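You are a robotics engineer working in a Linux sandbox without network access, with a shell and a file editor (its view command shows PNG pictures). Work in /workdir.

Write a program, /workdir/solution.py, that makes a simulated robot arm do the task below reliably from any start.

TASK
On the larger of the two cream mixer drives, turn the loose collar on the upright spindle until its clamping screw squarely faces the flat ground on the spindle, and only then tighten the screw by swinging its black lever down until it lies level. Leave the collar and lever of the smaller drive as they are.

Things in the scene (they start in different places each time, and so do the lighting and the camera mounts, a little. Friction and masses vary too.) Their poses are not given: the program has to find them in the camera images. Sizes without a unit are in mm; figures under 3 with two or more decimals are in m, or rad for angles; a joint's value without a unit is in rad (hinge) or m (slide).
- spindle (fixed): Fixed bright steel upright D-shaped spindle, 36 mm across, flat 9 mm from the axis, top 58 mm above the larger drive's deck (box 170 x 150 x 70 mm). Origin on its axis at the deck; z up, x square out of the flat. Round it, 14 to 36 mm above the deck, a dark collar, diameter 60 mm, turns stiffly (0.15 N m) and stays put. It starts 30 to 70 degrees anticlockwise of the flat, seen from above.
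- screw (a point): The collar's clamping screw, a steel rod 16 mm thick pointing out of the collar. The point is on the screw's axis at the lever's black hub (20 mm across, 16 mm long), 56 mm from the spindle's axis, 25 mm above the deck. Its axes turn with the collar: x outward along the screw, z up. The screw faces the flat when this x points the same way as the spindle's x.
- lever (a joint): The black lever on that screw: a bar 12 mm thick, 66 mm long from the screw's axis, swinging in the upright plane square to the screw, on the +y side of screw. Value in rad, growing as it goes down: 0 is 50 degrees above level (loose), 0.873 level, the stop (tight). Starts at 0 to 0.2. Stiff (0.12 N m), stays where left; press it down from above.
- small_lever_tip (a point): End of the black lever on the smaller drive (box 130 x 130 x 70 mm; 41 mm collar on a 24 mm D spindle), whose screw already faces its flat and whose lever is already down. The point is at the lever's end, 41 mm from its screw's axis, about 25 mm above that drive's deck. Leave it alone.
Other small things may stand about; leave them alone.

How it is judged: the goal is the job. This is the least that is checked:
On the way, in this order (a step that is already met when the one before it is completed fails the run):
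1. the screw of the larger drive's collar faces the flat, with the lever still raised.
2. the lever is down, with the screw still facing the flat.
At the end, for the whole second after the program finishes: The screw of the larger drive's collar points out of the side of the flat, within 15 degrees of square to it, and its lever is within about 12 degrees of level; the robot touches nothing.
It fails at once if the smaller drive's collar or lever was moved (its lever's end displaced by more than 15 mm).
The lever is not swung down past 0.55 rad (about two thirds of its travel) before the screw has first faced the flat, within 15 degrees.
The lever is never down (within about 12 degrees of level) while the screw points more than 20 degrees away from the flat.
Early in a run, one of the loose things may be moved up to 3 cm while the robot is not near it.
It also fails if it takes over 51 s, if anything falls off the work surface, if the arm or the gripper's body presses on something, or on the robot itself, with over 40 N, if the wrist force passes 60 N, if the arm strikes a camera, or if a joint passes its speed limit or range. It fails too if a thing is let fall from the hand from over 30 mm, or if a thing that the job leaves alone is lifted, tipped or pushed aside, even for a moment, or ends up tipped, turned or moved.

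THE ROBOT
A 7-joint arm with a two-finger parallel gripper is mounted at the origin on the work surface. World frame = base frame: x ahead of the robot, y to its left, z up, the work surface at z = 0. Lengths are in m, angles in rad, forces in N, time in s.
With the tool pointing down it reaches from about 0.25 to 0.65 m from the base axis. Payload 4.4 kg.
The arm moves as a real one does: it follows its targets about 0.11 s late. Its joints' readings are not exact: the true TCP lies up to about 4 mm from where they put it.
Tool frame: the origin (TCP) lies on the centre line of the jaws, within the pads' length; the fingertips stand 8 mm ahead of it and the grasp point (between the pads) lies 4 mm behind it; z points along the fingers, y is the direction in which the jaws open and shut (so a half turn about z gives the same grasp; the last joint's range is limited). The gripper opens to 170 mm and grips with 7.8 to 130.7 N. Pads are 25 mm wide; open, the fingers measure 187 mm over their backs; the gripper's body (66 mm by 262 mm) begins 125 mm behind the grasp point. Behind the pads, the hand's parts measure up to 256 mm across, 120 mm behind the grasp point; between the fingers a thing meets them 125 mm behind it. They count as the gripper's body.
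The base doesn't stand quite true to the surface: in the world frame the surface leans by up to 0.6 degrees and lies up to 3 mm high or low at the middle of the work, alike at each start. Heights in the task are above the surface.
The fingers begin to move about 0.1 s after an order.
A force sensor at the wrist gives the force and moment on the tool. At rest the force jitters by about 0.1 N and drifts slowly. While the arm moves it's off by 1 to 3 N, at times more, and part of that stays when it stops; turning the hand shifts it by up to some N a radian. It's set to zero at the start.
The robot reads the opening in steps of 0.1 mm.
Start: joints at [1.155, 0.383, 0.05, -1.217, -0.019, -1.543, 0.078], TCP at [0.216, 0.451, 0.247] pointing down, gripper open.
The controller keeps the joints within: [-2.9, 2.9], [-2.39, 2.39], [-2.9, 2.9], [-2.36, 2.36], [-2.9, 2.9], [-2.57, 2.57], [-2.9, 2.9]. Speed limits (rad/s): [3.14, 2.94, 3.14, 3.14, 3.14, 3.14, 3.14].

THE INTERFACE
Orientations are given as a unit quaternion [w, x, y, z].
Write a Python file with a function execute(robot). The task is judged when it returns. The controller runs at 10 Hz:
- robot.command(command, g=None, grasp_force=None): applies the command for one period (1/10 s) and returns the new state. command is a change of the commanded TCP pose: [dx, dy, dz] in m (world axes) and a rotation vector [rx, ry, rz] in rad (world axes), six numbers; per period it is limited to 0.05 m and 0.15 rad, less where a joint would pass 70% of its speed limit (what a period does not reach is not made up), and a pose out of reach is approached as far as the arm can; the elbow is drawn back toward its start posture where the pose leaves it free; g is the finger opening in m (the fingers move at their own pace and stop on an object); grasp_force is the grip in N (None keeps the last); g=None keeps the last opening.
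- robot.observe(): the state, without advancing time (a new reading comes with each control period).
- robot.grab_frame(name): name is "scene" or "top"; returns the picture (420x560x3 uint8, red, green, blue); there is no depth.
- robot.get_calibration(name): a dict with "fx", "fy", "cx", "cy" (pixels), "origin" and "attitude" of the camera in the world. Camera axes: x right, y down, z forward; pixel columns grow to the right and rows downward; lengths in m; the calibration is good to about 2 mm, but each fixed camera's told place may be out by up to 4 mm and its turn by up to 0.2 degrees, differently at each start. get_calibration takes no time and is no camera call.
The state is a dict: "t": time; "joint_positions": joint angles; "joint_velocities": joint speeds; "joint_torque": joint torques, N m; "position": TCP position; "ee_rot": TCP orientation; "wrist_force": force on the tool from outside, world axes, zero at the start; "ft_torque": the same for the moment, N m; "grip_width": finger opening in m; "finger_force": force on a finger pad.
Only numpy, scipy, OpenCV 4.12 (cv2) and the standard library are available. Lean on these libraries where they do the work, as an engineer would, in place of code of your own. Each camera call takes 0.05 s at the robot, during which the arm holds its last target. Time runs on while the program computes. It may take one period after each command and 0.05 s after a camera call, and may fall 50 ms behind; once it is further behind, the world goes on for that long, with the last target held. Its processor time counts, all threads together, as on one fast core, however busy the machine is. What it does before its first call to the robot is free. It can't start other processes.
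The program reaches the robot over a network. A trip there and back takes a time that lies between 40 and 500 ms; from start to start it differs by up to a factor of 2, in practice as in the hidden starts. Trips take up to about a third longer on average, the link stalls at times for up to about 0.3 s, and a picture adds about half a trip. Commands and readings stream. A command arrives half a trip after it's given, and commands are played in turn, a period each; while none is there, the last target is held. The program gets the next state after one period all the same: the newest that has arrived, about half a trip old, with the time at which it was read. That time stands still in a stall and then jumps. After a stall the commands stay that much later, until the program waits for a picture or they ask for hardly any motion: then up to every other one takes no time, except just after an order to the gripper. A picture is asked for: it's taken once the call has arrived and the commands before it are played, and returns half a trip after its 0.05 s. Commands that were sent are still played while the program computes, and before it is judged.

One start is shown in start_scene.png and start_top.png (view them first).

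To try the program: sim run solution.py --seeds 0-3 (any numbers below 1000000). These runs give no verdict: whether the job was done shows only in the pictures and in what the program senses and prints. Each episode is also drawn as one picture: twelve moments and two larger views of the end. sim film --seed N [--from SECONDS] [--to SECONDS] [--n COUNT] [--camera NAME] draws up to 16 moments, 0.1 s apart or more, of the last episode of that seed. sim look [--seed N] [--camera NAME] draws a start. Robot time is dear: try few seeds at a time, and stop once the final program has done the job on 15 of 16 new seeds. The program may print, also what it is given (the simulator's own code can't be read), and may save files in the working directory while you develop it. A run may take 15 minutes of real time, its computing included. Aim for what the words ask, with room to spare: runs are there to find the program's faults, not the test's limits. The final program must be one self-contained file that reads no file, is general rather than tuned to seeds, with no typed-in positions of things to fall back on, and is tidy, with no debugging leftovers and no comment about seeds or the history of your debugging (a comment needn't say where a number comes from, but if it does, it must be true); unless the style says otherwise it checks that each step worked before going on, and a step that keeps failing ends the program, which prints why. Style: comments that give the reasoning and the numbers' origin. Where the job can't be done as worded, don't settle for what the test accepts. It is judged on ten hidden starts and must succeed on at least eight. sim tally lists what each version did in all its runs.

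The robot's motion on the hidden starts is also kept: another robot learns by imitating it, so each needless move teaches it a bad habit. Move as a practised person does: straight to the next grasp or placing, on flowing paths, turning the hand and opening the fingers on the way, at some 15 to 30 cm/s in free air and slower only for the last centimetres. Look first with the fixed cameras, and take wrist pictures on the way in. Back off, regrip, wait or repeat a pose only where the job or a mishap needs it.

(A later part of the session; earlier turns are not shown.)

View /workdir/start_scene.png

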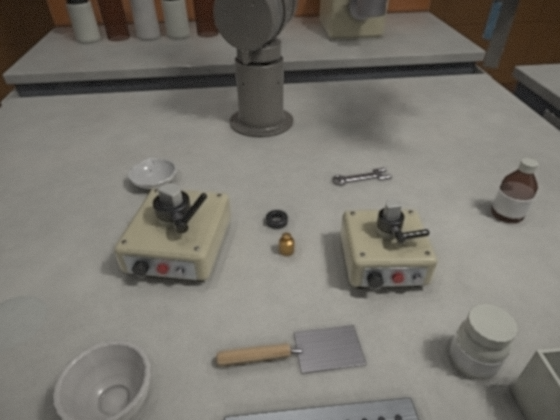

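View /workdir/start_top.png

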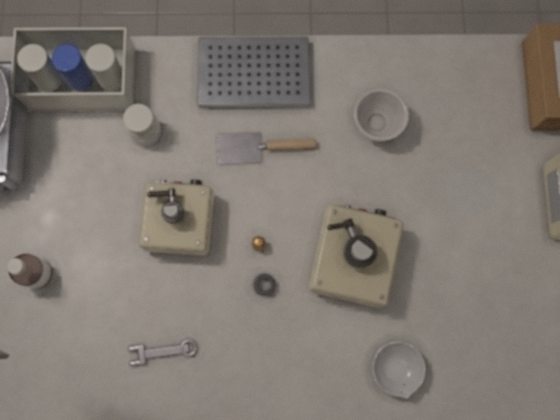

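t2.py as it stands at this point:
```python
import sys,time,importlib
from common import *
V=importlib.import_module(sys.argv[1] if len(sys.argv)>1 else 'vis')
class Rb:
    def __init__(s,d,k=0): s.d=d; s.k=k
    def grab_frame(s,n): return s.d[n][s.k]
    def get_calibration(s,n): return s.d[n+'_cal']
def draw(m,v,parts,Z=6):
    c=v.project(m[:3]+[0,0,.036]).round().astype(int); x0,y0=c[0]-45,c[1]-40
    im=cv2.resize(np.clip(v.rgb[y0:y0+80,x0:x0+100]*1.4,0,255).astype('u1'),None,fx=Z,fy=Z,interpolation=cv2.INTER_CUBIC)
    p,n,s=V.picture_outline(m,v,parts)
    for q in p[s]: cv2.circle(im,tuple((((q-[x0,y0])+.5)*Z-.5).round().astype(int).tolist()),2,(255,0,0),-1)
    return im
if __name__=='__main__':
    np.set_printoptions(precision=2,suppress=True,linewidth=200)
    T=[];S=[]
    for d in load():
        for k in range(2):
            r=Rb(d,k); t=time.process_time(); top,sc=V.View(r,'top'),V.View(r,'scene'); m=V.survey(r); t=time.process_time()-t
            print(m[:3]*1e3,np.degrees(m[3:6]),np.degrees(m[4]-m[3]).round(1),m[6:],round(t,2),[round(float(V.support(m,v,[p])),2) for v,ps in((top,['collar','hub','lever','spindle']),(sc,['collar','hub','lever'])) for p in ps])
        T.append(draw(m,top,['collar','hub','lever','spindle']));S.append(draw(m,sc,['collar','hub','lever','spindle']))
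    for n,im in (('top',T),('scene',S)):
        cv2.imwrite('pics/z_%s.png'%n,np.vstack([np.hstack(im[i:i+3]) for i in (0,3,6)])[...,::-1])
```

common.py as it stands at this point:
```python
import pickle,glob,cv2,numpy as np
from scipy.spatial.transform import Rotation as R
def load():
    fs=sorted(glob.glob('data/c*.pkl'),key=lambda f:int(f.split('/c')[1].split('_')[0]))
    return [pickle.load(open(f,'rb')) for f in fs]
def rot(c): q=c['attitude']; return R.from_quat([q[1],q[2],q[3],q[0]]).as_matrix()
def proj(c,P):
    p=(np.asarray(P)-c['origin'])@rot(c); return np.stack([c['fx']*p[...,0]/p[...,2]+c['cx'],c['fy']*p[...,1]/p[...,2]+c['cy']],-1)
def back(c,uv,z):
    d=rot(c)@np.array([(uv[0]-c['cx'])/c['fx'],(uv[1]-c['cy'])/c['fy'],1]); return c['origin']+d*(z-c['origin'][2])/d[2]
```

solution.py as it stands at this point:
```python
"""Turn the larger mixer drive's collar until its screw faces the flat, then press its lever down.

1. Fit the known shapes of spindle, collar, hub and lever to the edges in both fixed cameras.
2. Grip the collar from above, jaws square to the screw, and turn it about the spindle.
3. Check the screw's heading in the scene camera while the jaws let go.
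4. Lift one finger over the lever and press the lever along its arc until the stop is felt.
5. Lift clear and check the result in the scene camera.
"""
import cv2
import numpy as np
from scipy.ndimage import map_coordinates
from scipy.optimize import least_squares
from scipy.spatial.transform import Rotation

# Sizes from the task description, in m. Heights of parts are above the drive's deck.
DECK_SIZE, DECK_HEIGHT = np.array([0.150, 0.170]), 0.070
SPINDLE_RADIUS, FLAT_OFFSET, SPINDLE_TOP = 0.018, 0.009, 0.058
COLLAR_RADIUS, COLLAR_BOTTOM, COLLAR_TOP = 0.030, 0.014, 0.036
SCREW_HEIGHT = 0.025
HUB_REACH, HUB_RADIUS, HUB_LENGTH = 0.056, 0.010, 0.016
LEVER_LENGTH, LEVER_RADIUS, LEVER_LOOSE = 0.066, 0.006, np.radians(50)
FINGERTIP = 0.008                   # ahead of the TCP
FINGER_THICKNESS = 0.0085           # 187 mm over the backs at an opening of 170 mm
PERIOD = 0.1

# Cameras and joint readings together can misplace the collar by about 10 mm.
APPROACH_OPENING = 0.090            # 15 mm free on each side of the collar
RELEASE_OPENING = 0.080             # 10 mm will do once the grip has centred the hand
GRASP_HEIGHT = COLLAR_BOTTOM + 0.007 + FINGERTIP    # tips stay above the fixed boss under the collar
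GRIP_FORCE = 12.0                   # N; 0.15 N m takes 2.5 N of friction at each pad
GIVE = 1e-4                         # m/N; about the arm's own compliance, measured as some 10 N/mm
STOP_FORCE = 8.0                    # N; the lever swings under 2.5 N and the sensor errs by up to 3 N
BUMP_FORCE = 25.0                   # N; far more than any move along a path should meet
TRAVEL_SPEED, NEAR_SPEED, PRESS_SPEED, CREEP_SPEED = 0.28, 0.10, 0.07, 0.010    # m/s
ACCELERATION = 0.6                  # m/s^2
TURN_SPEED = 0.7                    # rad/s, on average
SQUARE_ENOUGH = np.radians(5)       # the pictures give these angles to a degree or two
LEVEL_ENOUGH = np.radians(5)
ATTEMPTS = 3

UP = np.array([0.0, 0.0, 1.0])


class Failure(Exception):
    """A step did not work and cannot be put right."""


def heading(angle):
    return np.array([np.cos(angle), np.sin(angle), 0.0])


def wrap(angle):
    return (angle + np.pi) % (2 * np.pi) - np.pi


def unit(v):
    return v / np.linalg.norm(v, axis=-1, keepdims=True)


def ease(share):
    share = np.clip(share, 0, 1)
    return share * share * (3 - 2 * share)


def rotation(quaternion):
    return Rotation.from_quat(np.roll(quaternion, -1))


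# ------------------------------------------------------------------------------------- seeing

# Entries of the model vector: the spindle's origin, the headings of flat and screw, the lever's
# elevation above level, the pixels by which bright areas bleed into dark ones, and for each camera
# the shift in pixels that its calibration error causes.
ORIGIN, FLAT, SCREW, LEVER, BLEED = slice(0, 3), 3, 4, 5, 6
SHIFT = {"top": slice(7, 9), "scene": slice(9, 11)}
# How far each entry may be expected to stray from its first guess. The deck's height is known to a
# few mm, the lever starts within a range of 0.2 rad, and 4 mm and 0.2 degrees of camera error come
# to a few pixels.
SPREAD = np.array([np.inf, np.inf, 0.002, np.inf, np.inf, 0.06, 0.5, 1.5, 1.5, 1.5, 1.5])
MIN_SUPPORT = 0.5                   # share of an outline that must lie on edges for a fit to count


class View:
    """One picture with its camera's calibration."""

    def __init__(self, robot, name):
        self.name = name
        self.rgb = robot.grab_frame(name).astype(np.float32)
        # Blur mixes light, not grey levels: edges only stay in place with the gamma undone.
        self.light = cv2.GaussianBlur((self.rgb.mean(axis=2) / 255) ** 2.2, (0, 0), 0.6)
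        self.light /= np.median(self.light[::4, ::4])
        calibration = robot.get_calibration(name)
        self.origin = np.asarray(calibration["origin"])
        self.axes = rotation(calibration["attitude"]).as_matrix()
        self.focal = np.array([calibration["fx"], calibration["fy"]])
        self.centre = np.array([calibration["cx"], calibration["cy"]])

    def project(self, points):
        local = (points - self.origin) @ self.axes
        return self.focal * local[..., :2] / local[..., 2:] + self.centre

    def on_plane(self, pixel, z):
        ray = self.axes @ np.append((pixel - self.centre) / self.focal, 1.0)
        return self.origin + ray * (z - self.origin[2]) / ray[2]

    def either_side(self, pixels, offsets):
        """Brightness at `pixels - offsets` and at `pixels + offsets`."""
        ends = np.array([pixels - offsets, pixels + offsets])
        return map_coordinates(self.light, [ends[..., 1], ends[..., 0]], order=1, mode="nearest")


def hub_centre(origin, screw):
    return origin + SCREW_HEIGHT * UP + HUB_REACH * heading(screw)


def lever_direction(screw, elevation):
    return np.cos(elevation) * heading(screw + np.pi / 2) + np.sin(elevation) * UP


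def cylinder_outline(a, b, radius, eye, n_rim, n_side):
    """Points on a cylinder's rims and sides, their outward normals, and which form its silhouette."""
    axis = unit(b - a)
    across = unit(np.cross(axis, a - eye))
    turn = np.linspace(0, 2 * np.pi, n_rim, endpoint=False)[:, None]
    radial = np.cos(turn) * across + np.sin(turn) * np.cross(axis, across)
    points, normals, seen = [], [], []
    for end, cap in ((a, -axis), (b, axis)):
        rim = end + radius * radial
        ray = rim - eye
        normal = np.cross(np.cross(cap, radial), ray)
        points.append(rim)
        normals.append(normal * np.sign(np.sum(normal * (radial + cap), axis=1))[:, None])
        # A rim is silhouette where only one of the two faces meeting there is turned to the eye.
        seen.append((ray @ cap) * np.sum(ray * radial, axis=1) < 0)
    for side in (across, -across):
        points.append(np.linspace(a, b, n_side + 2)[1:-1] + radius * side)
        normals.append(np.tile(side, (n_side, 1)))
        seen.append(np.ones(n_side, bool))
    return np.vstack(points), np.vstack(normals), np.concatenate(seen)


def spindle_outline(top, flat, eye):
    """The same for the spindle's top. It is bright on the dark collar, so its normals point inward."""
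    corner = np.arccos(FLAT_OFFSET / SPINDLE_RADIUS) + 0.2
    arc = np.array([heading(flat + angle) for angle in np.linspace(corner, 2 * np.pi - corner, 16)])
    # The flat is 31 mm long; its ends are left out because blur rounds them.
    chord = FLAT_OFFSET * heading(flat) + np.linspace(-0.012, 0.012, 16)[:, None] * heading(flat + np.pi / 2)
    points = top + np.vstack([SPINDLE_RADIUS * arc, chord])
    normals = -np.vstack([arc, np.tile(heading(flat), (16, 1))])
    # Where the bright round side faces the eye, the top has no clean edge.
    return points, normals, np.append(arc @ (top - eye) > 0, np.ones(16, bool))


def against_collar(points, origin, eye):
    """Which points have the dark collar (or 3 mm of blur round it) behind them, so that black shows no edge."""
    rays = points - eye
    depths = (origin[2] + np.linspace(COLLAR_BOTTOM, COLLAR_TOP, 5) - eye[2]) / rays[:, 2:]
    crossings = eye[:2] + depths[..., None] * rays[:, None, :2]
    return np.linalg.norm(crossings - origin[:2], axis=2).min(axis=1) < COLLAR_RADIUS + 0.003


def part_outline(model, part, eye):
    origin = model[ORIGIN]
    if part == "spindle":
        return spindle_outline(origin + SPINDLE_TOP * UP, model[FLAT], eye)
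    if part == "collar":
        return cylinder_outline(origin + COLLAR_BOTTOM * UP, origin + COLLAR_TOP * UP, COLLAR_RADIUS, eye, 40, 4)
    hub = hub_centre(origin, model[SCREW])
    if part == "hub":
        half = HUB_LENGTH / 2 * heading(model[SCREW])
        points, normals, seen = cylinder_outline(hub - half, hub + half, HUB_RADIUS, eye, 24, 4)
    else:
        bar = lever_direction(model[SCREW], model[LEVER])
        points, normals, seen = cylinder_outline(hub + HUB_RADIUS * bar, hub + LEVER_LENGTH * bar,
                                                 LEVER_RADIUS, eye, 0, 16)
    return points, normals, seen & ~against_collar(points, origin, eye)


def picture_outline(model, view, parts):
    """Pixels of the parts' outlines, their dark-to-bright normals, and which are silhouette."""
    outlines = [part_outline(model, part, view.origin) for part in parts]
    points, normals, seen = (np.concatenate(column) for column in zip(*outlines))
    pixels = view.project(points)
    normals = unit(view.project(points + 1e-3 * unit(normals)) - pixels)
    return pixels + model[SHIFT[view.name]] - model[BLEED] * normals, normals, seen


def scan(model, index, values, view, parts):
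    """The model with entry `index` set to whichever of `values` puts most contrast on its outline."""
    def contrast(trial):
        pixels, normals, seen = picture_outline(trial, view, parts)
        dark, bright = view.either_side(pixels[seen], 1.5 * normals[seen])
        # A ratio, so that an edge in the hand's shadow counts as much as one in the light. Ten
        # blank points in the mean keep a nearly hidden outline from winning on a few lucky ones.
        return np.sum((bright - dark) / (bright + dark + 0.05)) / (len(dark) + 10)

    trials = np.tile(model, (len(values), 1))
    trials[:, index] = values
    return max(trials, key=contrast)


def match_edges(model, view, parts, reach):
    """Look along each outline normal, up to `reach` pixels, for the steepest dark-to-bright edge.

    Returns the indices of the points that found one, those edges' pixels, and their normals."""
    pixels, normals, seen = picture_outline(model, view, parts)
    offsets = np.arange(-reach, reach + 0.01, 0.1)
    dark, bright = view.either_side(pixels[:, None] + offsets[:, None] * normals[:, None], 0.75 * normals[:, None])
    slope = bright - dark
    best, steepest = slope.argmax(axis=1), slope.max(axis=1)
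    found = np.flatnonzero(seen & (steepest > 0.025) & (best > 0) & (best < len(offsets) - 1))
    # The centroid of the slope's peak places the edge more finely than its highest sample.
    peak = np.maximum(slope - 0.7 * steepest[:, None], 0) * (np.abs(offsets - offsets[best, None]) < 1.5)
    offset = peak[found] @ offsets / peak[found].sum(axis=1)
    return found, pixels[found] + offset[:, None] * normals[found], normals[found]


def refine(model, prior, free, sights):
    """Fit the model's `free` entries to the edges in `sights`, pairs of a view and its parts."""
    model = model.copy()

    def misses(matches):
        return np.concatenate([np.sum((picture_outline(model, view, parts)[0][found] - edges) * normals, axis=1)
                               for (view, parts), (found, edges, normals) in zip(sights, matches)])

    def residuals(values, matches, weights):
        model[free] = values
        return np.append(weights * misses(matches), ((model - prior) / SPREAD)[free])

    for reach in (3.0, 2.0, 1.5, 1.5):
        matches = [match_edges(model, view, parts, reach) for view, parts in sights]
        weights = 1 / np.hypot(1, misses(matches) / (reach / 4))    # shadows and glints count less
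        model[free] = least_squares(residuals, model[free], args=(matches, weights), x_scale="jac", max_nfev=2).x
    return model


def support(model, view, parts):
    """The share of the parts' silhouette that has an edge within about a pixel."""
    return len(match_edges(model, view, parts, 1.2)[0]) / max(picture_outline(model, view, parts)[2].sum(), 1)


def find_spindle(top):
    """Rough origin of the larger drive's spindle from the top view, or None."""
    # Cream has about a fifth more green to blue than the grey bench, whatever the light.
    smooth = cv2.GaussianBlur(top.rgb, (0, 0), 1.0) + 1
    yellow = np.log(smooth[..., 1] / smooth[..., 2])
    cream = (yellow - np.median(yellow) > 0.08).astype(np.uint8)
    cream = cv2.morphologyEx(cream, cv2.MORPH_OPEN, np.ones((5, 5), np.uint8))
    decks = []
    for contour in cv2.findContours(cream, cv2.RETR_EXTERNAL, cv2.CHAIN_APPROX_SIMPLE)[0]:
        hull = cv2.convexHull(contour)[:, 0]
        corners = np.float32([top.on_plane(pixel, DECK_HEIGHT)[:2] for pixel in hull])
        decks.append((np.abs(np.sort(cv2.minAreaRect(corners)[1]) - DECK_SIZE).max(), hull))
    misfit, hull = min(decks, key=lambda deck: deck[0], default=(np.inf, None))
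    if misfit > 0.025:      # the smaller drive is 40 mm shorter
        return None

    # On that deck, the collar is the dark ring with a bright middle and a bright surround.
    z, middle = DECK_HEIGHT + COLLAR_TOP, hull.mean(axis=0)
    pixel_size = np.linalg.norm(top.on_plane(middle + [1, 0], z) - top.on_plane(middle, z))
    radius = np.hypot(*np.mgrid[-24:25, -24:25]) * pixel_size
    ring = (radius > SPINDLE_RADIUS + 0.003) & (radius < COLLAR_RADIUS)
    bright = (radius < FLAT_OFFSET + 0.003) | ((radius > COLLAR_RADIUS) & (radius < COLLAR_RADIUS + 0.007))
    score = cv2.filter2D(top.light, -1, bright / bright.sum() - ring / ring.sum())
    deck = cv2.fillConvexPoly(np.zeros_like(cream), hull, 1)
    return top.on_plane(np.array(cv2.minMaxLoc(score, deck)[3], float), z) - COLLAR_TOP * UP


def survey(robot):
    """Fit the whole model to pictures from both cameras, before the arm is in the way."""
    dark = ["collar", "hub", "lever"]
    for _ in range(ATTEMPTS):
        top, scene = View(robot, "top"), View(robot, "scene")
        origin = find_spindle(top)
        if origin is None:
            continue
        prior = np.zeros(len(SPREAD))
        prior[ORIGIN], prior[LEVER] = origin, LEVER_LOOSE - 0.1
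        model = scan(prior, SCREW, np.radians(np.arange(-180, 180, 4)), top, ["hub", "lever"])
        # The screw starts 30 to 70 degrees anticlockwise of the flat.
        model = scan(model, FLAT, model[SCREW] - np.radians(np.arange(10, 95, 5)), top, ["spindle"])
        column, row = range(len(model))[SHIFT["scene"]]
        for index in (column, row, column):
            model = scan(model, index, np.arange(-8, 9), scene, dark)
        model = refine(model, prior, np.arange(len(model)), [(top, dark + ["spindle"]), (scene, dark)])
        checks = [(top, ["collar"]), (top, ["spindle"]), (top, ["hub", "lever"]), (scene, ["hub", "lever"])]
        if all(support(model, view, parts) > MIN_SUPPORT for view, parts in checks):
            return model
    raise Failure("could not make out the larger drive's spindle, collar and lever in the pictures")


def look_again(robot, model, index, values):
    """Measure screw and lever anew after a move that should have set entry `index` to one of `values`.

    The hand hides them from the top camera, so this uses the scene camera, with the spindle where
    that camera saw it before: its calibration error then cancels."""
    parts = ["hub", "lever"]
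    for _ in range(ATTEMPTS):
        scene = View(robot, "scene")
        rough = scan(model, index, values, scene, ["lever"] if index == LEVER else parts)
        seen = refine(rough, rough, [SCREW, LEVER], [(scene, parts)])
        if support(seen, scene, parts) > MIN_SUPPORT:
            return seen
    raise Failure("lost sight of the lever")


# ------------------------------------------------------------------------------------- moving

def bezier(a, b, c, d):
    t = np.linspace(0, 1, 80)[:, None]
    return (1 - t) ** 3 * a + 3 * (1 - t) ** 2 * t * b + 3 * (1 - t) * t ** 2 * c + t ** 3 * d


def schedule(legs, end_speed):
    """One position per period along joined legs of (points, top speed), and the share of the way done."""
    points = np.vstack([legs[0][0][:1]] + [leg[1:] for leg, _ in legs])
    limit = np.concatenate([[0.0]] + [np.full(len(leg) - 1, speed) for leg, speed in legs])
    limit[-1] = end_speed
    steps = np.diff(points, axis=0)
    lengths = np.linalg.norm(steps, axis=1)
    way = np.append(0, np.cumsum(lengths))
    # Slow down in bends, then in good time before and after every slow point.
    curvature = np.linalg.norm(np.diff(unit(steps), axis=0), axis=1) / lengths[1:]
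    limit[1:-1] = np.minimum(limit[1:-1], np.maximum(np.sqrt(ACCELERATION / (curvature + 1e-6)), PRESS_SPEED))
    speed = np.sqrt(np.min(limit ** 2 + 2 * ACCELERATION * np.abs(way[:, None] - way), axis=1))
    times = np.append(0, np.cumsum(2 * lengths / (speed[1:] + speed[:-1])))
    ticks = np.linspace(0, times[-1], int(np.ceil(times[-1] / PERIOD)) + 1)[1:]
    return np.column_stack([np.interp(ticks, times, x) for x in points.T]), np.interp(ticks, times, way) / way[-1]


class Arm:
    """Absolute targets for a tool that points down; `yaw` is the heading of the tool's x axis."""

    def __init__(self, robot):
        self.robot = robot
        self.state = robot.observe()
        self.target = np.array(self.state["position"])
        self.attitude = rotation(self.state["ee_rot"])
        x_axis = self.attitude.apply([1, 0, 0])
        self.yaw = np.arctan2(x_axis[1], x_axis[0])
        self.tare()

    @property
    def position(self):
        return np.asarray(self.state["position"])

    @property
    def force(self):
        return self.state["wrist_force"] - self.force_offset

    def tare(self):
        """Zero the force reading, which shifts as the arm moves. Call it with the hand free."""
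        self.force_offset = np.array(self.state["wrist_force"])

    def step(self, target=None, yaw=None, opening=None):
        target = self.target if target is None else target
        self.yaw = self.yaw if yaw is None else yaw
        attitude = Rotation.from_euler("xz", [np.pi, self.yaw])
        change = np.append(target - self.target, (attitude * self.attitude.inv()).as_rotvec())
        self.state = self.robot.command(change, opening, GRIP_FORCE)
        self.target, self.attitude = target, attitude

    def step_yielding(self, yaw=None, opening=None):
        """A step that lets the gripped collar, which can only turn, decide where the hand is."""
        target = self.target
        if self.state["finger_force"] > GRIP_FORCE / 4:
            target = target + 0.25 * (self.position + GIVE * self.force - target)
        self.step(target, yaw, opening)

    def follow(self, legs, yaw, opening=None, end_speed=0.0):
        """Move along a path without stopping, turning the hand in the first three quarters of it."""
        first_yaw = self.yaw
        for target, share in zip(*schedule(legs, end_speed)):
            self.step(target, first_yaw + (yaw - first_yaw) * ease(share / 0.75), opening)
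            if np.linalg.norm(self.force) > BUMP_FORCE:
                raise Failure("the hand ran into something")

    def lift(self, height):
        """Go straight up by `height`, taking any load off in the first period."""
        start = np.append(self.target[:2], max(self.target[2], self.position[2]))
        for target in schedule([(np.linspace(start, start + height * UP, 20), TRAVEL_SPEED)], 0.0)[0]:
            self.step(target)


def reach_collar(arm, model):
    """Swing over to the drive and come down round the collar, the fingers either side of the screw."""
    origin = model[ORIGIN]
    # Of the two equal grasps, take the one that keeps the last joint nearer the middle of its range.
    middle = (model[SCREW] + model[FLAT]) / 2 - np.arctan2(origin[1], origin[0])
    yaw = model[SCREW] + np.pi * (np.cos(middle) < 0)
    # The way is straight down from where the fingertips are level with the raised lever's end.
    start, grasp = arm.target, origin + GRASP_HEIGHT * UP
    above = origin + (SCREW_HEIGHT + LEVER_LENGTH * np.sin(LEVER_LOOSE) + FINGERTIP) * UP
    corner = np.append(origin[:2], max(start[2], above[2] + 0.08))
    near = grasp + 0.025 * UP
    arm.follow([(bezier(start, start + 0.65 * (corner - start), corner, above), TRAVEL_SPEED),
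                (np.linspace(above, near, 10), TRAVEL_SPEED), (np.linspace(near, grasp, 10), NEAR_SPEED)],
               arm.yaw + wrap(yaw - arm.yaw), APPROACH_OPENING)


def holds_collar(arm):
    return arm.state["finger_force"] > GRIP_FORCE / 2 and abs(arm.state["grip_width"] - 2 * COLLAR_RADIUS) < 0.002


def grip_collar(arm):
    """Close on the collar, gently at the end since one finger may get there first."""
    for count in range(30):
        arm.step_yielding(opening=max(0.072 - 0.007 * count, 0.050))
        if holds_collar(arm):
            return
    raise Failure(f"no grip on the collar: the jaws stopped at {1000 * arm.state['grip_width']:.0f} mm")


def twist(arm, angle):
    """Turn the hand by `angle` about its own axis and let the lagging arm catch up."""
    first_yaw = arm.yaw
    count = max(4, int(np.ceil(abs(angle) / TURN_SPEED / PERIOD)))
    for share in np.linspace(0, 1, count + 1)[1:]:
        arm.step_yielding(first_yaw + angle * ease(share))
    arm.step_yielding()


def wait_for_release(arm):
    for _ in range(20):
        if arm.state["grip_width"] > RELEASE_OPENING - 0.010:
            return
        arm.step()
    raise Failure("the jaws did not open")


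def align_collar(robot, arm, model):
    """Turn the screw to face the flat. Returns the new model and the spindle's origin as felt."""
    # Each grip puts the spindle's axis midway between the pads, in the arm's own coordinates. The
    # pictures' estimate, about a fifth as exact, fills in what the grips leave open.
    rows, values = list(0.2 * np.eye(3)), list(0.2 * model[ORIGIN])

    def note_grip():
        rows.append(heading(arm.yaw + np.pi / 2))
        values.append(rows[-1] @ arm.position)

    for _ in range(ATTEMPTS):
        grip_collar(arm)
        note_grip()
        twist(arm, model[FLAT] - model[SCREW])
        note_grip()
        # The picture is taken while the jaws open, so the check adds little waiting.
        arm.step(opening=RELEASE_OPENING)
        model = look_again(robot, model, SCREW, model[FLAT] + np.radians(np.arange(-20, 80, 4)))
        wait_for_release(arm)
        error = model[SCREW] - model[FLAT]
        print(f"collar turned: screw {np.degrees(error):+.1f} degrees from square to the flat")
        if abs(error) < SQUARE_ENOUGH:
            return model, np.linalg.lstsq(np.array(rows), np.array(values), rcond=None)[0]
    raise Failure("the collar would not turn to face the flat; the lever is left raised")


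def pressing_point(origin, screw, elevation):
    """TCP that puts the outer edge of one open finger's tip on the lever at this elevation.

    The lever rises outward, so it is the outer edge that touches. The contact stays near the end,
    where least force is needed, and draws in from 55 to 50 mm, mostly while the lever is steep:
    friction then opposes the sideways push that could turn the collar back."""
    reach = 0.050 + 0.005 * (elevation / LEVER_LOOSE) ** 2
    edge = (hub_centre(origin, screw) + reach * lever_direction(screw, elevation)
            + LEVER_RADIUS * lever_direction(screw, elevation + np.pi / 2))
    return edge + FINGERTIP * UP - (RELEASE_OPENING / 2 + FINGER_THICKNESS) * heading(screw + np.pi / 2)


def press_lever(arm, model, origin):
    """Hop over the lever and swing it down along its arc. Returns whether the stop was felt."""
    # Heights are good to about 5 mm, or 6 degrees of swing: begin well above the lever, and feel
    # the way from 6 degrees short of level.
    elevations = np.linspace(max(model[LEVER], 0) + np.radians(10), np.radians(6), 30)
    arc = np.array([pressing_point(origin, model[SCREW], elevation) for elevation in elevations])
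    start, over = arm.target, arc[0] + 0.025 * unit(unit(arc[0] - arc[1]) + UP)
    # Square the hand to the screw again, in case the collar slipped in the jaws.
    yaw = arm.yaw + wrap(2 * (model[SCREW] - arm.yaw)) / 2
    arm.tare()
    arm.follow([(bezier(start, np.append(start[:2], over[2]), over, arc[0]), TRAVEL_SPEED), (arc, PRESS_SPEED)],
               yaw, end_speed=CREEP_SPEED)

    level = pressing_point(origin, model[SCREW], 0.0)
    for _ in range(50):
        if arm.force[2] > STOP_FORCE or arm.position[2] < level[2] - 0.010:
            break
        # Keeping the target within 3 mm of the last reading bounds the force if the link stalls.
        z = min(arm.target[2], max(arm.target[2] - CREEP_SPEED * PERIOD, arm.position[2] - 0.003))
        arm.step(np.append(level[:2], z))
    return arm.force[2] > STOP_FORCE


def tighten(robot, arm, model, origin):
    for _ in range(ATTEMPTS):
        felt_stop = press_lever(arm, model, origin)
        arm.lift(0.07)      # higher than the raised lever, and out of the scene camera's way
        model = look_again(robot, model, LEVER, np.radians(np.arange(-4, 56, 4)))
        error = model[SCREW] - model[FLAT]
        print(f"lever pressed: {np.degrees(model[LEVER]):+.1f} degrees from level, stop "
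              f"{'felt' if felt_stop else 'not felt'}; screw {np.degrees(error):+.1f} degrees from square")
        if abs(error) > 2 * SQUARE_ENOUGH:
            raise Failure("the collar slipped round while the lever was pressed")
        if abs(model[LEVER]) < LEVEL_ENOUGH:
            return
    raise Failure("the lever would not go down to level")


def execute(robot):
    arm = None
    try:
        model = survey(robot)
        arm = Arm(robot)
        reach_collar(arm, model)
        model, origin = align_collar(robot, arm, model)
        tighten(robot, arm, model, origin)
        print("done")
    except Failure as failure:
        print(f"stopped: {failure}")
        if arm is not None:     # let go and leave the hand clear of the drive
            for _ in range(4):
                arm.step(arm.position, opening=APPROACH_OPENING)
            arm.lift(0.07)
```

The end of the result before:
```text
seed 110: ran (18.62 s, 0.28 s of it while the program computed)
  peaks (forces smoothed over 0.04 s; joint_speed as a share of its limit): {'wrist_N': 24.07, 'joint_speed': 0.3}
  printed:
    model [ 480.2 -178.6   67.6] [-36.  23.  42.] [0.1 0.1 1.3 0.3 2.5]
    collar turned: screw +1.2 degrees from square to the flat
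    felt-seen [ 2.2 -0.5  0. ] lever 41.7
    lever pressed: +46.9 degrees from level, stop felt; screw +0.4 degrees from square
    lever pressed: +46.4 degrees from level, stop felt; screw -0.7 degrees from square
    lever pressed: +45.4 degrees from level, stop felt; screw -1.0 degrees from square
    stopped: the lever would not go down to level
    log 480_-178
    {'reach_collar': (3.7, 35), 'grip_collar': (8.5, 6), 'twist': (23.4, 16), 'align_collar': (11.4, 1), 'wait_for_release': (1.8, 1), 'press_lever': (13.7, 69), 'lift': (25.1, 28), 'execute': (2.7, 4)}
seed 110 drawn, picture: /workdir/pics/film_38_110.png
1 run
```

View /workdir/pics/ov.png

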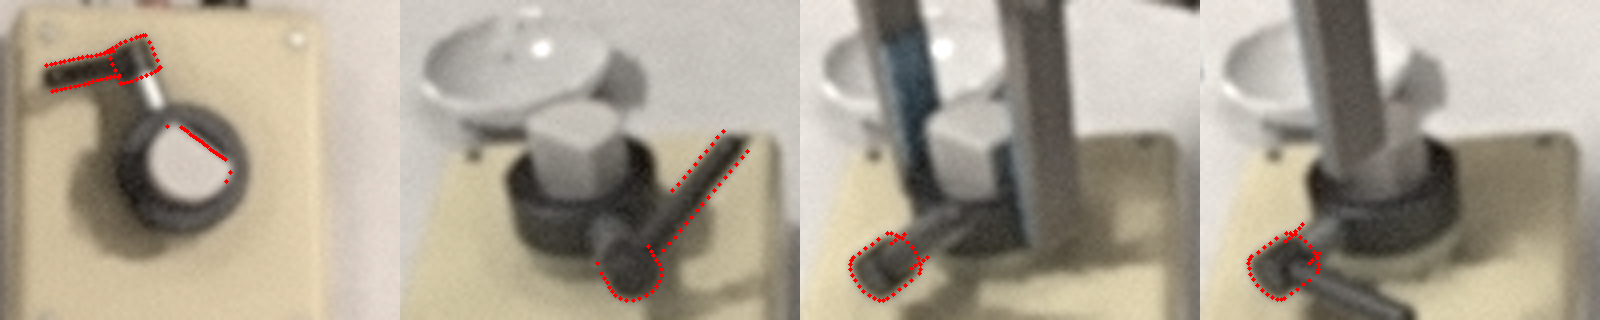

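```bash
cd /workdir; cat > margin.py <<'E'
import solution as V, numpy as np
def contrast(trial,view,parts):
    p,n,s=V.picture_outline(trial,view,parts); d,b=view.either_side(p[s],1.5*n[s]); return np.sum((b-d)/(b+d+.05)),len(d)
def scan(model,index,values,view,parts):
    t=np.tile(model,(len(values),1)); t[:,index]=values; S,N=np.array([contrast(x,view,parts) for x in t]).T
    for c in (S/(N+10),S/100):
        k=c.argmax()
        if index in(4,5) and view.name=='scene':
            far=np.abs(values-values[k])>np.radians(14); print(' %s%d@%3.0f %.3f/%.3f'%(view.name[0],index,np.degrees(values[k]),c[k],c[far].max()),end='')
    return t[k]
V.scan=scan
exec(open('rela.py').read())
E
python3 margin.py
```

```text
 s4@-19 0.282/0.077 s4@-19 0.107/0.042 s5@  0 0.388/-0.005 s5@  0 0.163/-0.001logs/465_-208.pkl      flat  -19.0 turn  51.4 lev 42.5 | err   0.8 lev  43.6 sup 0.82 n 28 | err   0.0 lev  -1.3 sup 0.93 n 57 |
 s4@ -8 0.320/0.048 s4@ -8 0.115/0.026 s5@ -4 0.326/0.021 s5@ -4 0.137/0.005logs/469_-205.pkl      flat   -7.5 turn  55.9 lev 42.3 | err   1.0 lev  42.8 sup 0.96 n 26 | err  -0.1 lev  -1.2 sup 0.85 n 55 |
 s4@-36 0.380/0.103 s4@-36 0.198/0.050 s5@ 48 0.205/0.191 s5@ -4 0.080/0.041logs/480_-178.pkl      flat  -36.0 turn  59.0 lev 42.0 | err   1.2 lev  42.5 sup 0.80 n 41 | err   0.4 lev  -2.4 sup 0.75 n 64 |
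 s4@-24 0.423/0.038 s4@-24 0.220/0.023 s5@  0 0.493/-0.002 s5@  0 0.207/-0.001logs/482_187.pkl       flat  -24.3 turn  57.2 lev 45.8 | err   0.5 lev  45.0 sup 0.91 n 43 | err   1.0 lev  -0.5 sup 0.91 n 53 |
 s4@-32 0.275/0.045 s4@-32 0.132/0.024 s5@ -4 0.257/0.089 s5@ -4 0.108/0.015logs/486_-178.pkl      flat  -31.8 turn  61.7 lev 43.0 | err   0.7 lev  45.1 sup 0.78 n 37 | err  -0.1 lev  -2.2 sup 0.85 n 62 |
 s4@ -2 0.244/0.070 s4@ -2 0.088/0.039 s5@  0 0.381/0.002 s5@  0 0.160/0.000logs/488_-203.pkl      flat   -1.5 turn  45.7 lev 47.6 | err   0.6 lev  48.8 sup 0.85 n 26 | err  -0.2 lev  -1.3 sup 0.87 n 55 |
 s4@ -3 0.321/0.199 s4@ -3 0.202/0.139 s5@ 44 0.214/0.021 s5@ 44 0.085/0.009 s5@ 44 0.214/0.021 s5@ 44 0.085/0.009 s5@ 44 0.214/0.021 s5@ 44 0.085/0.009logs/491_227.pkl       flat  -18.8 turn  54.9 lev 43.5 | err  16.9 lev  42.4 sup 0.89 n 53 | LOST |
 s4@-44 0.234/0.022 s4@-44 0.089/0.012 s5@  0 0.172/0.019 s5@  0 0.072/0.003logs/507_189.pkl       flat  -44.0 turn  39.0 lev 40.1 | err   1.2 lev  39.6 sup 0.90 n 29 | err   0.2 lev  -0.8 sup 0.69 n 55 |
 s4@  2 0.481/0.254 s4@  2 0.322/0.188 s5@  0 0.387/-0.027 s5@  0 0.162/-0.011logs/517_185.pkl       flat    2.5 turn  51.4 lev 46.6 | err   0.0 lev  46.2 sup 0.96 n 57 | err  -0.5 lev   0.1 sup 0.86 n 57 |
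 s4@-25 0.336/0.032 s4@-25 0.178/0.019 s5@  0 0.292/0.008 s5@  0 0.123/0.002logs/542_201.pkl       flat  -25.3 turn  67.2 lev 47.1 | err   0.6 lev  46.8 sup 0.98 n 43 | err  -0.3 lev  -1.1 sup 0.87 n 53 |
```

```bash
cd /workdir; python3 - <<'E'
s=open('solution.py').read()
def rep(a,b):
    global s
    assert s.count(a)==1,a
    s=s.replace(a,b)
a=s.index('def scan(');b=s.index('def match_edges')
s=s[:a]+'''def evidence(model, view, parts):
    """A vote of the outline's points: up to +0.7 from one on an edge, -0.3 from one on nothing.

    Contrast is taken as a ratio, so that edges in shadow count too, and is capped, so that a few
    strong edges of something else cannot outvote a long faint one."""
    pixels, normals, seen = picture_outline(model, view, parts)
    dark, bright = view.either_side(pixels[seen], 1.5 * normals[seen])
    contrast = (bright - dark) / (bright + dark + 0.05)
    return np.sum(np.tanh(contrast / 0.25) - 0.3)


def scan(model, index, values, view, parts):
    """The model with entry `index` set to whichever of `values` the picture bears out best."""
    trials = np.tile(model, (len(values), 1))
    trials[:, index] = values
    return max(trials, key=lambda trial: evidence(trial, view, parts))


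'''+s[b:]
rep('''        rough = scan(model, index, values, scene, ["lever"] if index == LEVER else parts)
''','''        rough = scan(model, index, values, scene, parts)
''')
rep('''Returns whether the stop was felt."""''','''Returns whether it was felt to stop at level."""''')
rep('''    return arm.force[2] > STOP_FORCE
''','''    return arm.force[2] > STOP_FORCE and abs(arm.position[2] - level[2]) < 0.005
''')
rep('''        if abs(model[LEVER]) < LEVEL_ENOUGH:
''','''        # Nothing but the level lever can stop the finger at that height, so either sign will do.
        if felt_stop or abs(model[LEVER]) < LEVEL_ENOUGH:
''')
open('solution.py','w').write(s)
E
cat > margin.py <<'E'
import solution as V, numpy as np
def scan(model,index,values,view,parts):
    t=np.tile(model,(len(values),1)); t[:,index]=values; c=np.array([V.evidence(x,view,parts) for x in t]); k=c.argmax()
    if index<6:
        far=np.abs(values-values[k])>np.radians(20 if index==3 else 14); print(' %s%d %4.1f/%5.1f'%(view.name[0],index,c[k],c[far].max()),end='')
    return t[k]
V.scan=scan
exec(open('rela.py').read())
E
mv logs/491_227.pkl /tmp/; python3 margin.py; python3 t2.py solution | cut -c1-60
```

```text
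 t4 39.6/ -6.3 t3 13.6/ 10.9 s4 15.2/  0.7 s5 31.6/ 12.0logs/465_-208.pkl      flat  -18.9 turn  51.2 lev 42.5 | err   0.7 lev  43.5 sup 0.82 n 28 | err  -0.0 lev  -1.6 sup 0.93 n 57 |
 t4 39.8/ -6.0 t3 14.2/ 10.8 s4 15.6/ -5.3 s5 28.5/  9.3logs/469_-205.pkl      flat   -7.5 turn  55.9 lev 42.3 | err   1.0 lev  42.8 sup 0.96 n 26 | err  -0.1 lev  -1.2 sup 0.85 n 55 |
 t4 37.0/-14.4 t3 13.5/ 11.7 s4 24.9/  4.2 s5 27.9/ 23.3logs/480_-178.pkl      flat  -36.0 turn  59.0 lev 42.0 | err   1.2 lev  41.7 sup 0.80 n 41 | err   0.4 lev  -2.4 sup 0.75 n 64 |
 t4 36.4/ -9.4 t3 15.9/ 15.1 s4 26.1/ -3.4 s5 28.7/  2.5logs/482_187.pkl       flat  -24.3 turn  57.2 lev 45.8 | err   0.5 lev  45.0 sup 0.91 n 43 | err   1.0 lev  -0.5 sup 0.91 n 53 |
 t4 38.5/-13.5 t3 13.8/ 11.4 s4 18.5/ -4.2 s5 32.1/ 17.6logs/486_-178.pkl      flat  -31.8 turn  61.7 lev 43.0 | err   0.7 lev  45.1 sup 0.78 n 37 | err  -0.1 lev  -2.2 sup 0.85 n 62 |
 t4 37.6/ -1.8 t3 14.8/ 13.6 s4 13.8/ -0.8 s5 29.4/  8.7logs/488_-203.pkl      flat   -1.5 turn  45.7 lev 47.6 | err   0.6 lev  48.8 sup 0.85 n 26 | err  -0.2 lev  -1.5 sup 0.87 n 55 |
 t4 32.9/-11.9 t3 16.4/ 13.8 s4 13.7/ -8.9 s5 14.7/  6.7logs/507_189.pkl       flat  -44.0 turn  39.0 lev 40.1 | err   1.2 lev  39.6 sup 0.90 n 29 | err   0.4 lev  -1.2 sup 0.67 n 55 |
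 t4 38.3/-15.9 t3 14.1/ 12.2 s4 35.0/  8.9 s5 33.9/  1.1logs/517_185.pkl       flat    2.5 turn  51.4 lev 46.6 | err   0.0 lev  46.2 sup 0.96 n 57 | err  -0.5 lev   0.1 sup 0.86 n 57 |
 t4 36.3/-15.0 t3 15.9/ 13.5 s4 24.5/ -4.0 s5 25.8/  3.8logs/542_201.pkl       flat  -25.3 turn  67.2 lev 47.1 | err   0.6 lev  46.8 sup 0.98 n 43 | err  -0.1 lev  -1.4 sup 0.87 n 53 |
[ 488.81 -203.24   67.7 ] [-1.49 44.13 47.6 ] 45.6 [ 0.06 -1
[ 488.69 -203.28   67.7 ] [-1.75 44.2  47.5 ] 45.9 [ 0.08 -1
[517.28 185.22  70.88] [ 2.46 53.87 46.55] 51.4 [ 0.14 -0.05
[517.43 185.14  70.94] [ 2.33 53.85 46.56] 51.5 [ 0.13 -0.09
[ 468.94 -205.63   69.27] [-7.53 48.34 42.31] 55.9 [ 0.19  1
[ 469.05 -205.57   69.34] [-7.93 48.33 42.27] 56.3 [ 0.17  1
[ 465.12 -208.27   69.44] [-18.87  32.34  42.44] 51.2 [ 0.12
[ 465.18 -208.32   69.44] [-18.43  32.27  42.4 ] 50.7 [ 0.12
[482.91 187.59  70.89] [-24.33  32.83  45.75] 57.2 [ 0.17  0
[482.97 187.62  70.93] [-24.13  32.85  45.86] 57.0 [ 0.18  0
[542.27 201.08  70.65] [-25.29  41.79  46.91] 67.1 [ 0.16  0
[542.32 201.1   70.66] [-25.23  41.83  47.13] 67.1 [ 0.15  0
[491.27 227.8   69.  ] [-18.78  36.11  43.38] 54.9 [0.09 0.4
[491.22 227.78  69.01] [-18.14  36.05  43.22] 54.2 [0.08 0.4
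[ 486.79 -178.23   69.59] [-31.82  29.85  43.06] 61.7 [0.14 
[ 486.78 -178.19   69.57] [-31.91  29.76  43.04] 61.7 [0.15 
[ 525.65 -173.59   70.5 ] [-29.72  27.96  46.85] 57.7 [ 0.21
[ 525.69 -173.61   70.49] [-29.87  27.97  46.87] 57.8 [ 0.2 
[507.42 189.15  70.39] [-44.01  -5.06  40.1 ] 38.9 [ 0.08 -0
[507.48 189.17  70.42] [-43.32  -5.04  40.11] 38.3 [ 0.07 -0
```

```bash
cd /workdir; python3 - <<'E'
s=open('solution.py').read()
a=s.index('def evidence(');b=s.index('def scan(')
s=s[:a]+'''def evidence(model, view, parts):
    """Contrast summed along the outline, as a ratio so that edges in shadow count too.

    A sum rather than a mean: a few strong edges on a nearly hidden outline must not win."""
    pixels, normals, seen = picture_outline(model, view, parts)
    dark, bright = view.either_side(pixels[seen], 1.5 * normals[seen])
    return np.sum((bright - dark) / (bright + dark + 0.05))


'''+s[b:]
open('solution.py','w').write(s)
E
python3 margin.py
cat > stress.py <<'E'
import solution as V, numpy as np
from common import load
rng=np.random.default_rng(0)
class Rb:
    def __init__(s,d,g=1,n=0): s.d,s.g,s.n=d,g,n
    def grab_frame(s,n): im=s.d[n][2]*float(s.g); return np.clip(im+rng.normal(0,s.n,im.shape),0,255).astype('u1')
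    def get_calibration(s,n): return s.d[n+'_cal']
_s=V.scan; off=[0]
def scan(m,i,*a):
    m=_s(m,i,*a)
    if i==3: m[3]+=off[0]
    return m
V.scan=scan
for d in load():
    off[0]=0; m0=V.survey(Rb(d)); o=[]
    for g,n,f in((1,0,20),(1,0,-20),(.5,3,0),(1.5,4,0)):
        off[0]=np.radians(f); m=V.survey(Rb(d,g,n)); o.append('%5.1f/%4.1f'%tuple(np.degrees(m-m0)[3:5]))
    print(*o)
E
python3 stress.py
```

```text
 t4 35.1/  4.8 t3 12.4/ 11.0 s4 10.7/  4.2 s5 26.9/ 10.6logs/465_-208.pkl      flat  -19.0 turn  51.4 lev 42.5 | err   0.8 lev  43.6 sup 0.82 n 28 | err   0.0 lev  -1.3 sup 0.93 n 57 |
 t4 34.5/  4.5 t3 12.4/ 10.9 s4 11.5/  2.6 s5 21.6/  8.5logs/469_-205.pkl      flat   -7.5 turn  55.9 lev 42.3 | err   1.0 lev  42.8 sup 0.96 n 26 | err  -0.1 lev  -1.2 sup 0.85 n 55 |
 t4 30.9/  2.0 t3 11.4/  9.4 s4 19.8/  5.0 s5 23.4/ 19.4logs/480_-178.pkl      flat  -36.0 turn  59.0 lev 42.0 | err   1.2 lev  42.5 sup 0.80 n 41 | err   0.4 lev  -2.4 sup 0.75 n 64 |
 t4 32.6/  3.1 t3 15.8/ 13.0 s4 22.0/  2.3 s5 27.9/  7.2logs/482_187.pkl       flat  -24.3 turn  57.2 lev 45.8 | err   0.5 lev  45.0 sup 0.91 n 43 | err   1.0 lev  -0.5 sup 0.91 n 53 |
 t4 33.7/  2.3 t3 13.5/ 10.4 s4 13.2/  2.4 s5 22.9/ 13.6logs/486_-178.pkl      flat  -31.8 turn  61.7 lev 43.0 | err   0.7 lev  45.1 sup 0.78 n 37 | err  -0.1 lev  -2.2 sup 0.85 n 62 |
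 t4 29.1/  6.4 t3 13.6/ 11.2 s4  8.8/  3.9 s5 24.3/  8.3logs/488_-203.pkl      flat   -1.5 turn  45.7 lev 47.6 | err   0.6 lev  48.8 sup 0.85 n 26 | err  -0.2 lev  -1.3 sup 0.87 n 55 |
 t4 28.0/  1.9 t3 14.5/ 12.5 s4  8.9/  1.2 s5 13.9/  7.0logs/507_189.pkl       flat  -44.0 turn  39.0 lev 40.1 | err   1.2 lev  39.6 sup 0.90 n 29 | err   0.2 lev  -0.8 sup 0.69 n 55 |
 t4 33.4/  0.2 t3 12.6/ 10.3 s4 32.2/ 18.8 s5 27.8/ 10.5logs/517_185.pkl       flat    2.5 turn  51.4 lev 46.6 | err   0.0 lev  46.2 sup 0.96 n 57 | err  -0.5 lev   0.1 sup 0.86 n 57 |
 t4 29.2/  0.5 t3 16.4/ 13.4 s4 17.8/  1.9 s5 19.3/  7.2logs/542_201.pkl       flat  -25.3 turn  67.2 lev 47.1 | err   0.6 lev  46.8 sup 0.98 n 43 | err  -0.3 lev  -1.1 sup 0.87 n 53 |
  0.7/ 0.0   0.2/ 0.0  -0.4/-0.1  -0.5/ 0.1
  0.0/ 0.0  -0.0/ 0.0  -0.4/-0.0  -0.1/ 0.0
 -0.0/ 0.0  -0.0/-0.0  -0.5/ 0.1  -0.1/-0.1
  0.7/ 0.0   0.2/ 0.0   0.6/-0.1   0.2/-0.0
  0.1/ 0.0  -0.1/ 0.0  -0.3/ 0.0  -0.1/ 0.0
  0.2/ 0.0  -0.1/ 0.0  -0.8/ 0.0  -0.0/-0.0
 -0.2/ 0.0  -0.6/ 0.0  -0.0/ 0.0   0.1/-0.0
  0.0/ 0.0  -0.0/-0.0   0.3/ 0.1   0.2/ 0.0
  0.2/ 0.0   0.3/ 0.0  -0.8/-0.1  -0.5/-0.0
 -0.1/ 0.0  -0.1/ 0.0   0.2/ 0.2   0.0/ 0.1
```

```bash
cd /workdir; sim run solution.py --seeds 110 | grep -v drawn; sim run solution.py --seeds 200-207 | grep -v -E "drawn|printed"
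```

```text
seed 110: ran (11.05 s, 0.3 s of it while the program computed)
  peaks (forces smoothed over 0.04 s; joint_speed as a share of its limit): {'wrist_N': 25.95, 'joint_speed': 0.3}
  printed:
    collar turned: screw +1.2 degrees from square to the flat
    lever pressed: -2.0 degrees from level, stop felt; screw +0.3 degrees from square
    done
1 run
seed 200: ran (9.72 s, 0.28 s of it while the program computed)
  peaks (forces smoothed over 0.04 s; joint_speed as a share of its limit): {'wrist_N': 23.24, 'joint_speed': 0.31}
    collar turned: screw +0.9 degrees from square to the flat
    lever pressed: -0.9 degrees from level, stop felt; screw +0.4 degrees from square
    done
seed 201: ran (9.94 s, 0.27 s of it while the program computed)
  peaks (forces smoothed over 0.04 s; joint_speed as a share of its limit): {'wrist_N': 30.02, 'joint_speed': 0.29}
    collar turned: screw +0.4 degrees from square to the flat
    lever pressed: -0.7 degrees from level, stop felt; screw -0.3 degrees from square
    done
seed 202: ran (9.42 s, 0.25 s of it while the program computed)
  peaks (forces smoothed over 0.04 s; joint_speed as a share of its limit): {'wrist_N': 21.72, 'joint_speed': 0.29}
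    collar turned: screw -0.3 degrees from square to the flat
    lever pressed: -0.1 degrees from level, stop felt; screw -0.0 degrees from square
    done
seed 203: ran (9.12 s, 0.28 s of it while the program computed)
  peaks (forces smoothed over 0.04 s; joint_speed as a share of its limit): {'wrist_N': 24.89, 'joint_speed': 0.28}
    collar turned: screw +0.4 degrees from square to the flat
    lever pressed: -0.1 degrees from level, stop felt; screw +1.4 degrees from square
    done
seed 204: ran (9.75 s, 0.28 s of it while the program computed)
  peaks (forces smoothed over 0.04 s; joint_speed as a share of its limit): {'wrist_N': 23.04, 'joint_speed': 0.28}
    collar turned: screw +0.5 degrees from square to the flat
    lever pressed: -0.8 degrees from level, stop felt; screw +0.6 degrees from square
    done
seed 205: ran (10.01 s, 0.29 s of it while the program computed)
  peaks (forces smoothed over 0.04 s; joint_speed as a share of its limit): {'wrist_N': 23.34, 'joint_speed': 0.28}
    collar turned: screw +1.3 degrees from square to the flat
    lever pressed: -0.7 degrees from level, stop felt; screw +0.4 degrees from square
    done
seed 206: ran (9.61 s, 0.27 s of it while the program computed)
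  peaks (forces smoothed over 0.04 s; joint_speed as a share of its limit): {'wrist_N': 18.96, 'joint_speed': 0.3}
    collar turned: screw +0.1 degrees from square to the flat
    lever pressed: -0.4 degrees from level, stop felt; screw +1.4 degrees from square
    done
seed 207: ran (9.74 s, 0.25 s of it while the program computed)
  peaks (forces smoothed over 0.04 s; joint_speed as a share of its limit): {'wrist_N': 20.69, 'joint_speed': 0.3}
    collar turned: screw +0.4 degrees from square to the flat
    lever pressed: -0.7 degrees from level, stop felt; screw +0.4 degrees from square
    done
8 run
```

```bash
cd /workdir; sim run solution.py --seeds 208-215 | grep -v -E "drawn|printed"; sim tally | tail -1; python3 - <<'E'
import cv2,glob,numpy as np
ims=[]
for s in range(200,216):
    im=cv2.imread(glob.glob('pics/film_*_%d.png'%s)[0])[675:,600:][150:350,90:540]
    ims.append(im)
cv2.imwrite('pics/ends.png',np.vstack([np.hstack(ims[i:i+4]) for i in range(0,16,4)]))
E
```

View /workdir/pics/ends.png

```text
seed 208: ran (9.72 s, 0.29 s of it while the program computed)
  peaks (forces smoothed over 0.04 s; joint_speed as a share of its limit): {'wrist_N': 26.59, 'joint_speed': 0.3}
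    collar turned: screw +0.7 degrees from square to the flat
    lever pressed: -1.0 degrees from level, stop felt; screw -0.4 degrees from square
    done
seed 209: ran (11.23 s, 0.28 s of it while the program computed)
  peaks (forces smoothed over 0.04 s; joint_speed as a share of its limit): {'wrist_N': 20.9, 'joint_speed': 0.29}
    collar turned: screw +0.5 degrees from square to the flat
    lever pressed: -3.5 degrees from level, stop felt; screw +0.1 degrees from square
    done
seed 210: ran (11.17 s, 0.29 s of it while the program computed)
  peaks (forces smoothed over 0.04 s; joint_speed as a share of its limit): {'wrist_N': 25.0, 'joint_speed': 0.29}
    collar turned: screw +0.7 degrees from square to the flat
    lever pressed: +0.6 degrees from level, stop felt; screw +0.0 degrees from square
    done
seed 211: ran (10.37 s, 0.25 s of it while the program computed)
  peaks (forces smoothed over 0.04 s; joint_speed as a share of its limit): {'wrist_N': 30.97, 'joint_speed': 0.29}
    collar turned: screw -0.6 degrees from square to the flat
    lever pressed: -0.2 degrees from level, stop felt; screw -1.0 degrees from square
    done
seed 212: ran (11.57 s, 0.28 s of it while the program computed)
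  peaks (forces smoothed over 0.04 s; joint_speed as a share of its limit): {'wrist_N': 25.27, 'joint_speed': 0.3}
    collar turned: screw +0.5 degrees from square to the flat
    lever pressed: -0.8 degrees from level, stop felt; screw -0.4 degrees from square
    done
seed 213: ran (10.47 s, 0.27 s of it while the program computed)
  peaks (forces smoothed over 0.04 s; joint_speed as a share of its limit): {'wrist_N': 21.29, 'joint_speed': 0.3}
    collar turned: screw +1.1 degrees from square to the flat
    lever pressed: -1.8 degrees from level, stop felt; screw -0.1 degrees from square
    done
seed 214: ran (9.32 s, 0.3 s of it while the program computed)
  peaks (forces smoothed over 0.04 s; joint_speed as a share of its limit): {'wrist_N': 26.03, 'joint_speed': 0.3}
    collar turned: screw -0.4 degrees from square to the flat
    lever pressed: +0.4 degrees from level, stop felt; screw -0.2 degrees from square
    done
seed 215: ran (9.29 s, 0.28 s of it while the program computed)
  peaks (forces smoothed over 0.04 s; joint_speed as a share of its limit): {'wrist_N': 25.7, 'joint_speed': 0.28}
    collar turned: screw +0.6 degrees from square to the flat
    lever pressed: -0.0 degrees from level, stop felt; screw +1.7 degrees from square
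    done
8 run
version 8, solution.py as it stands: 17 runs, on seeds 110,200-215; peak wrist force 31 N, highest fall 0 mm, largest shift of a thing to be left alone 0 mm
```

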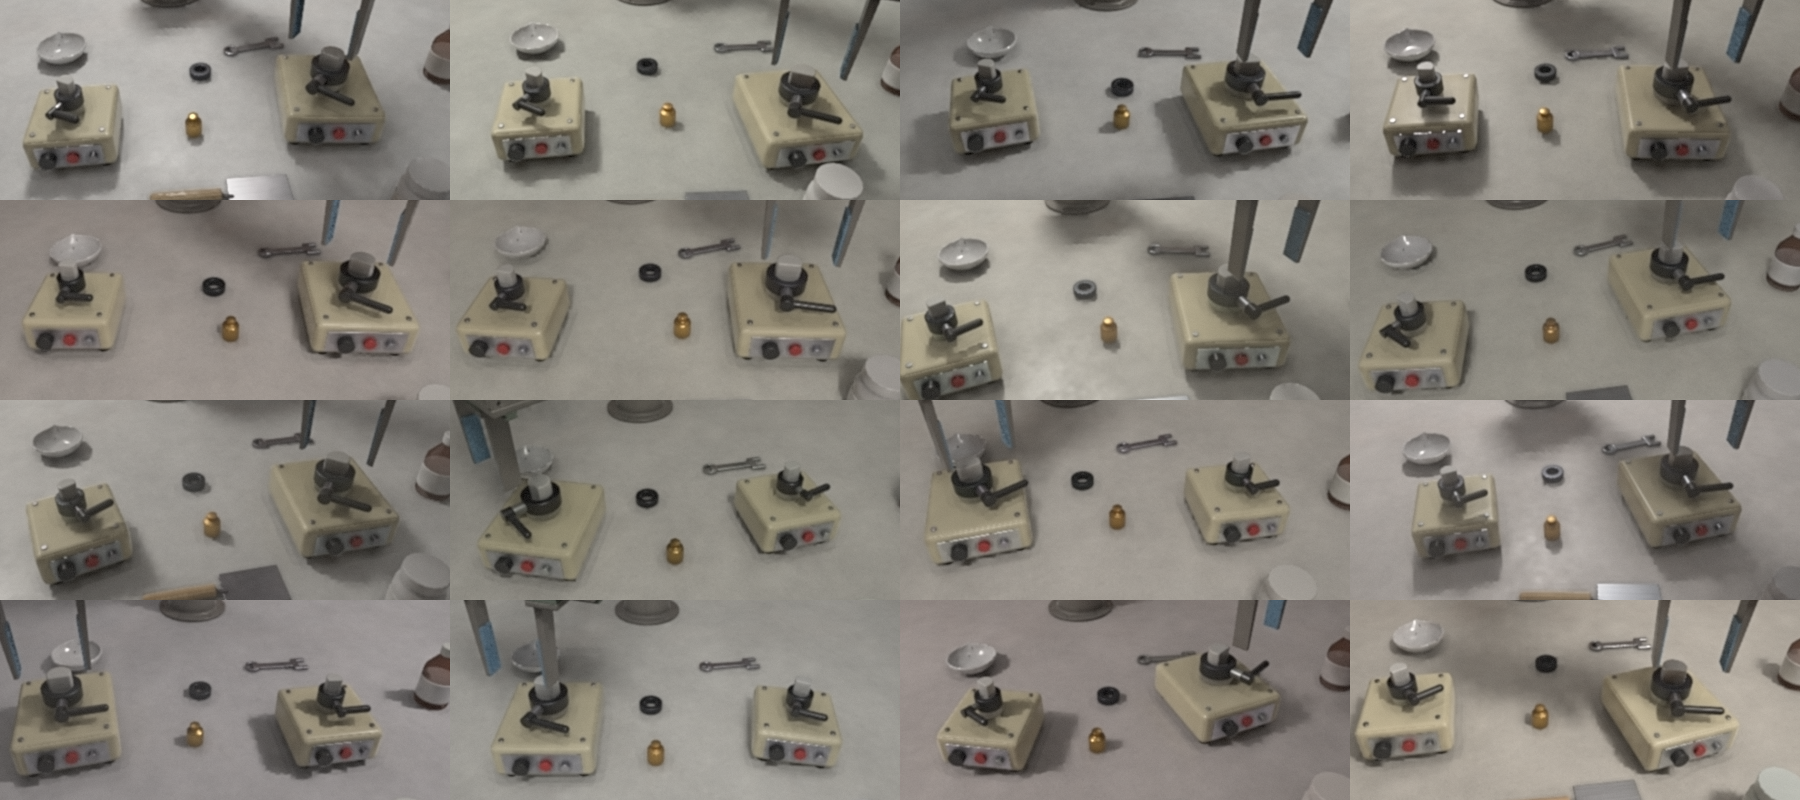

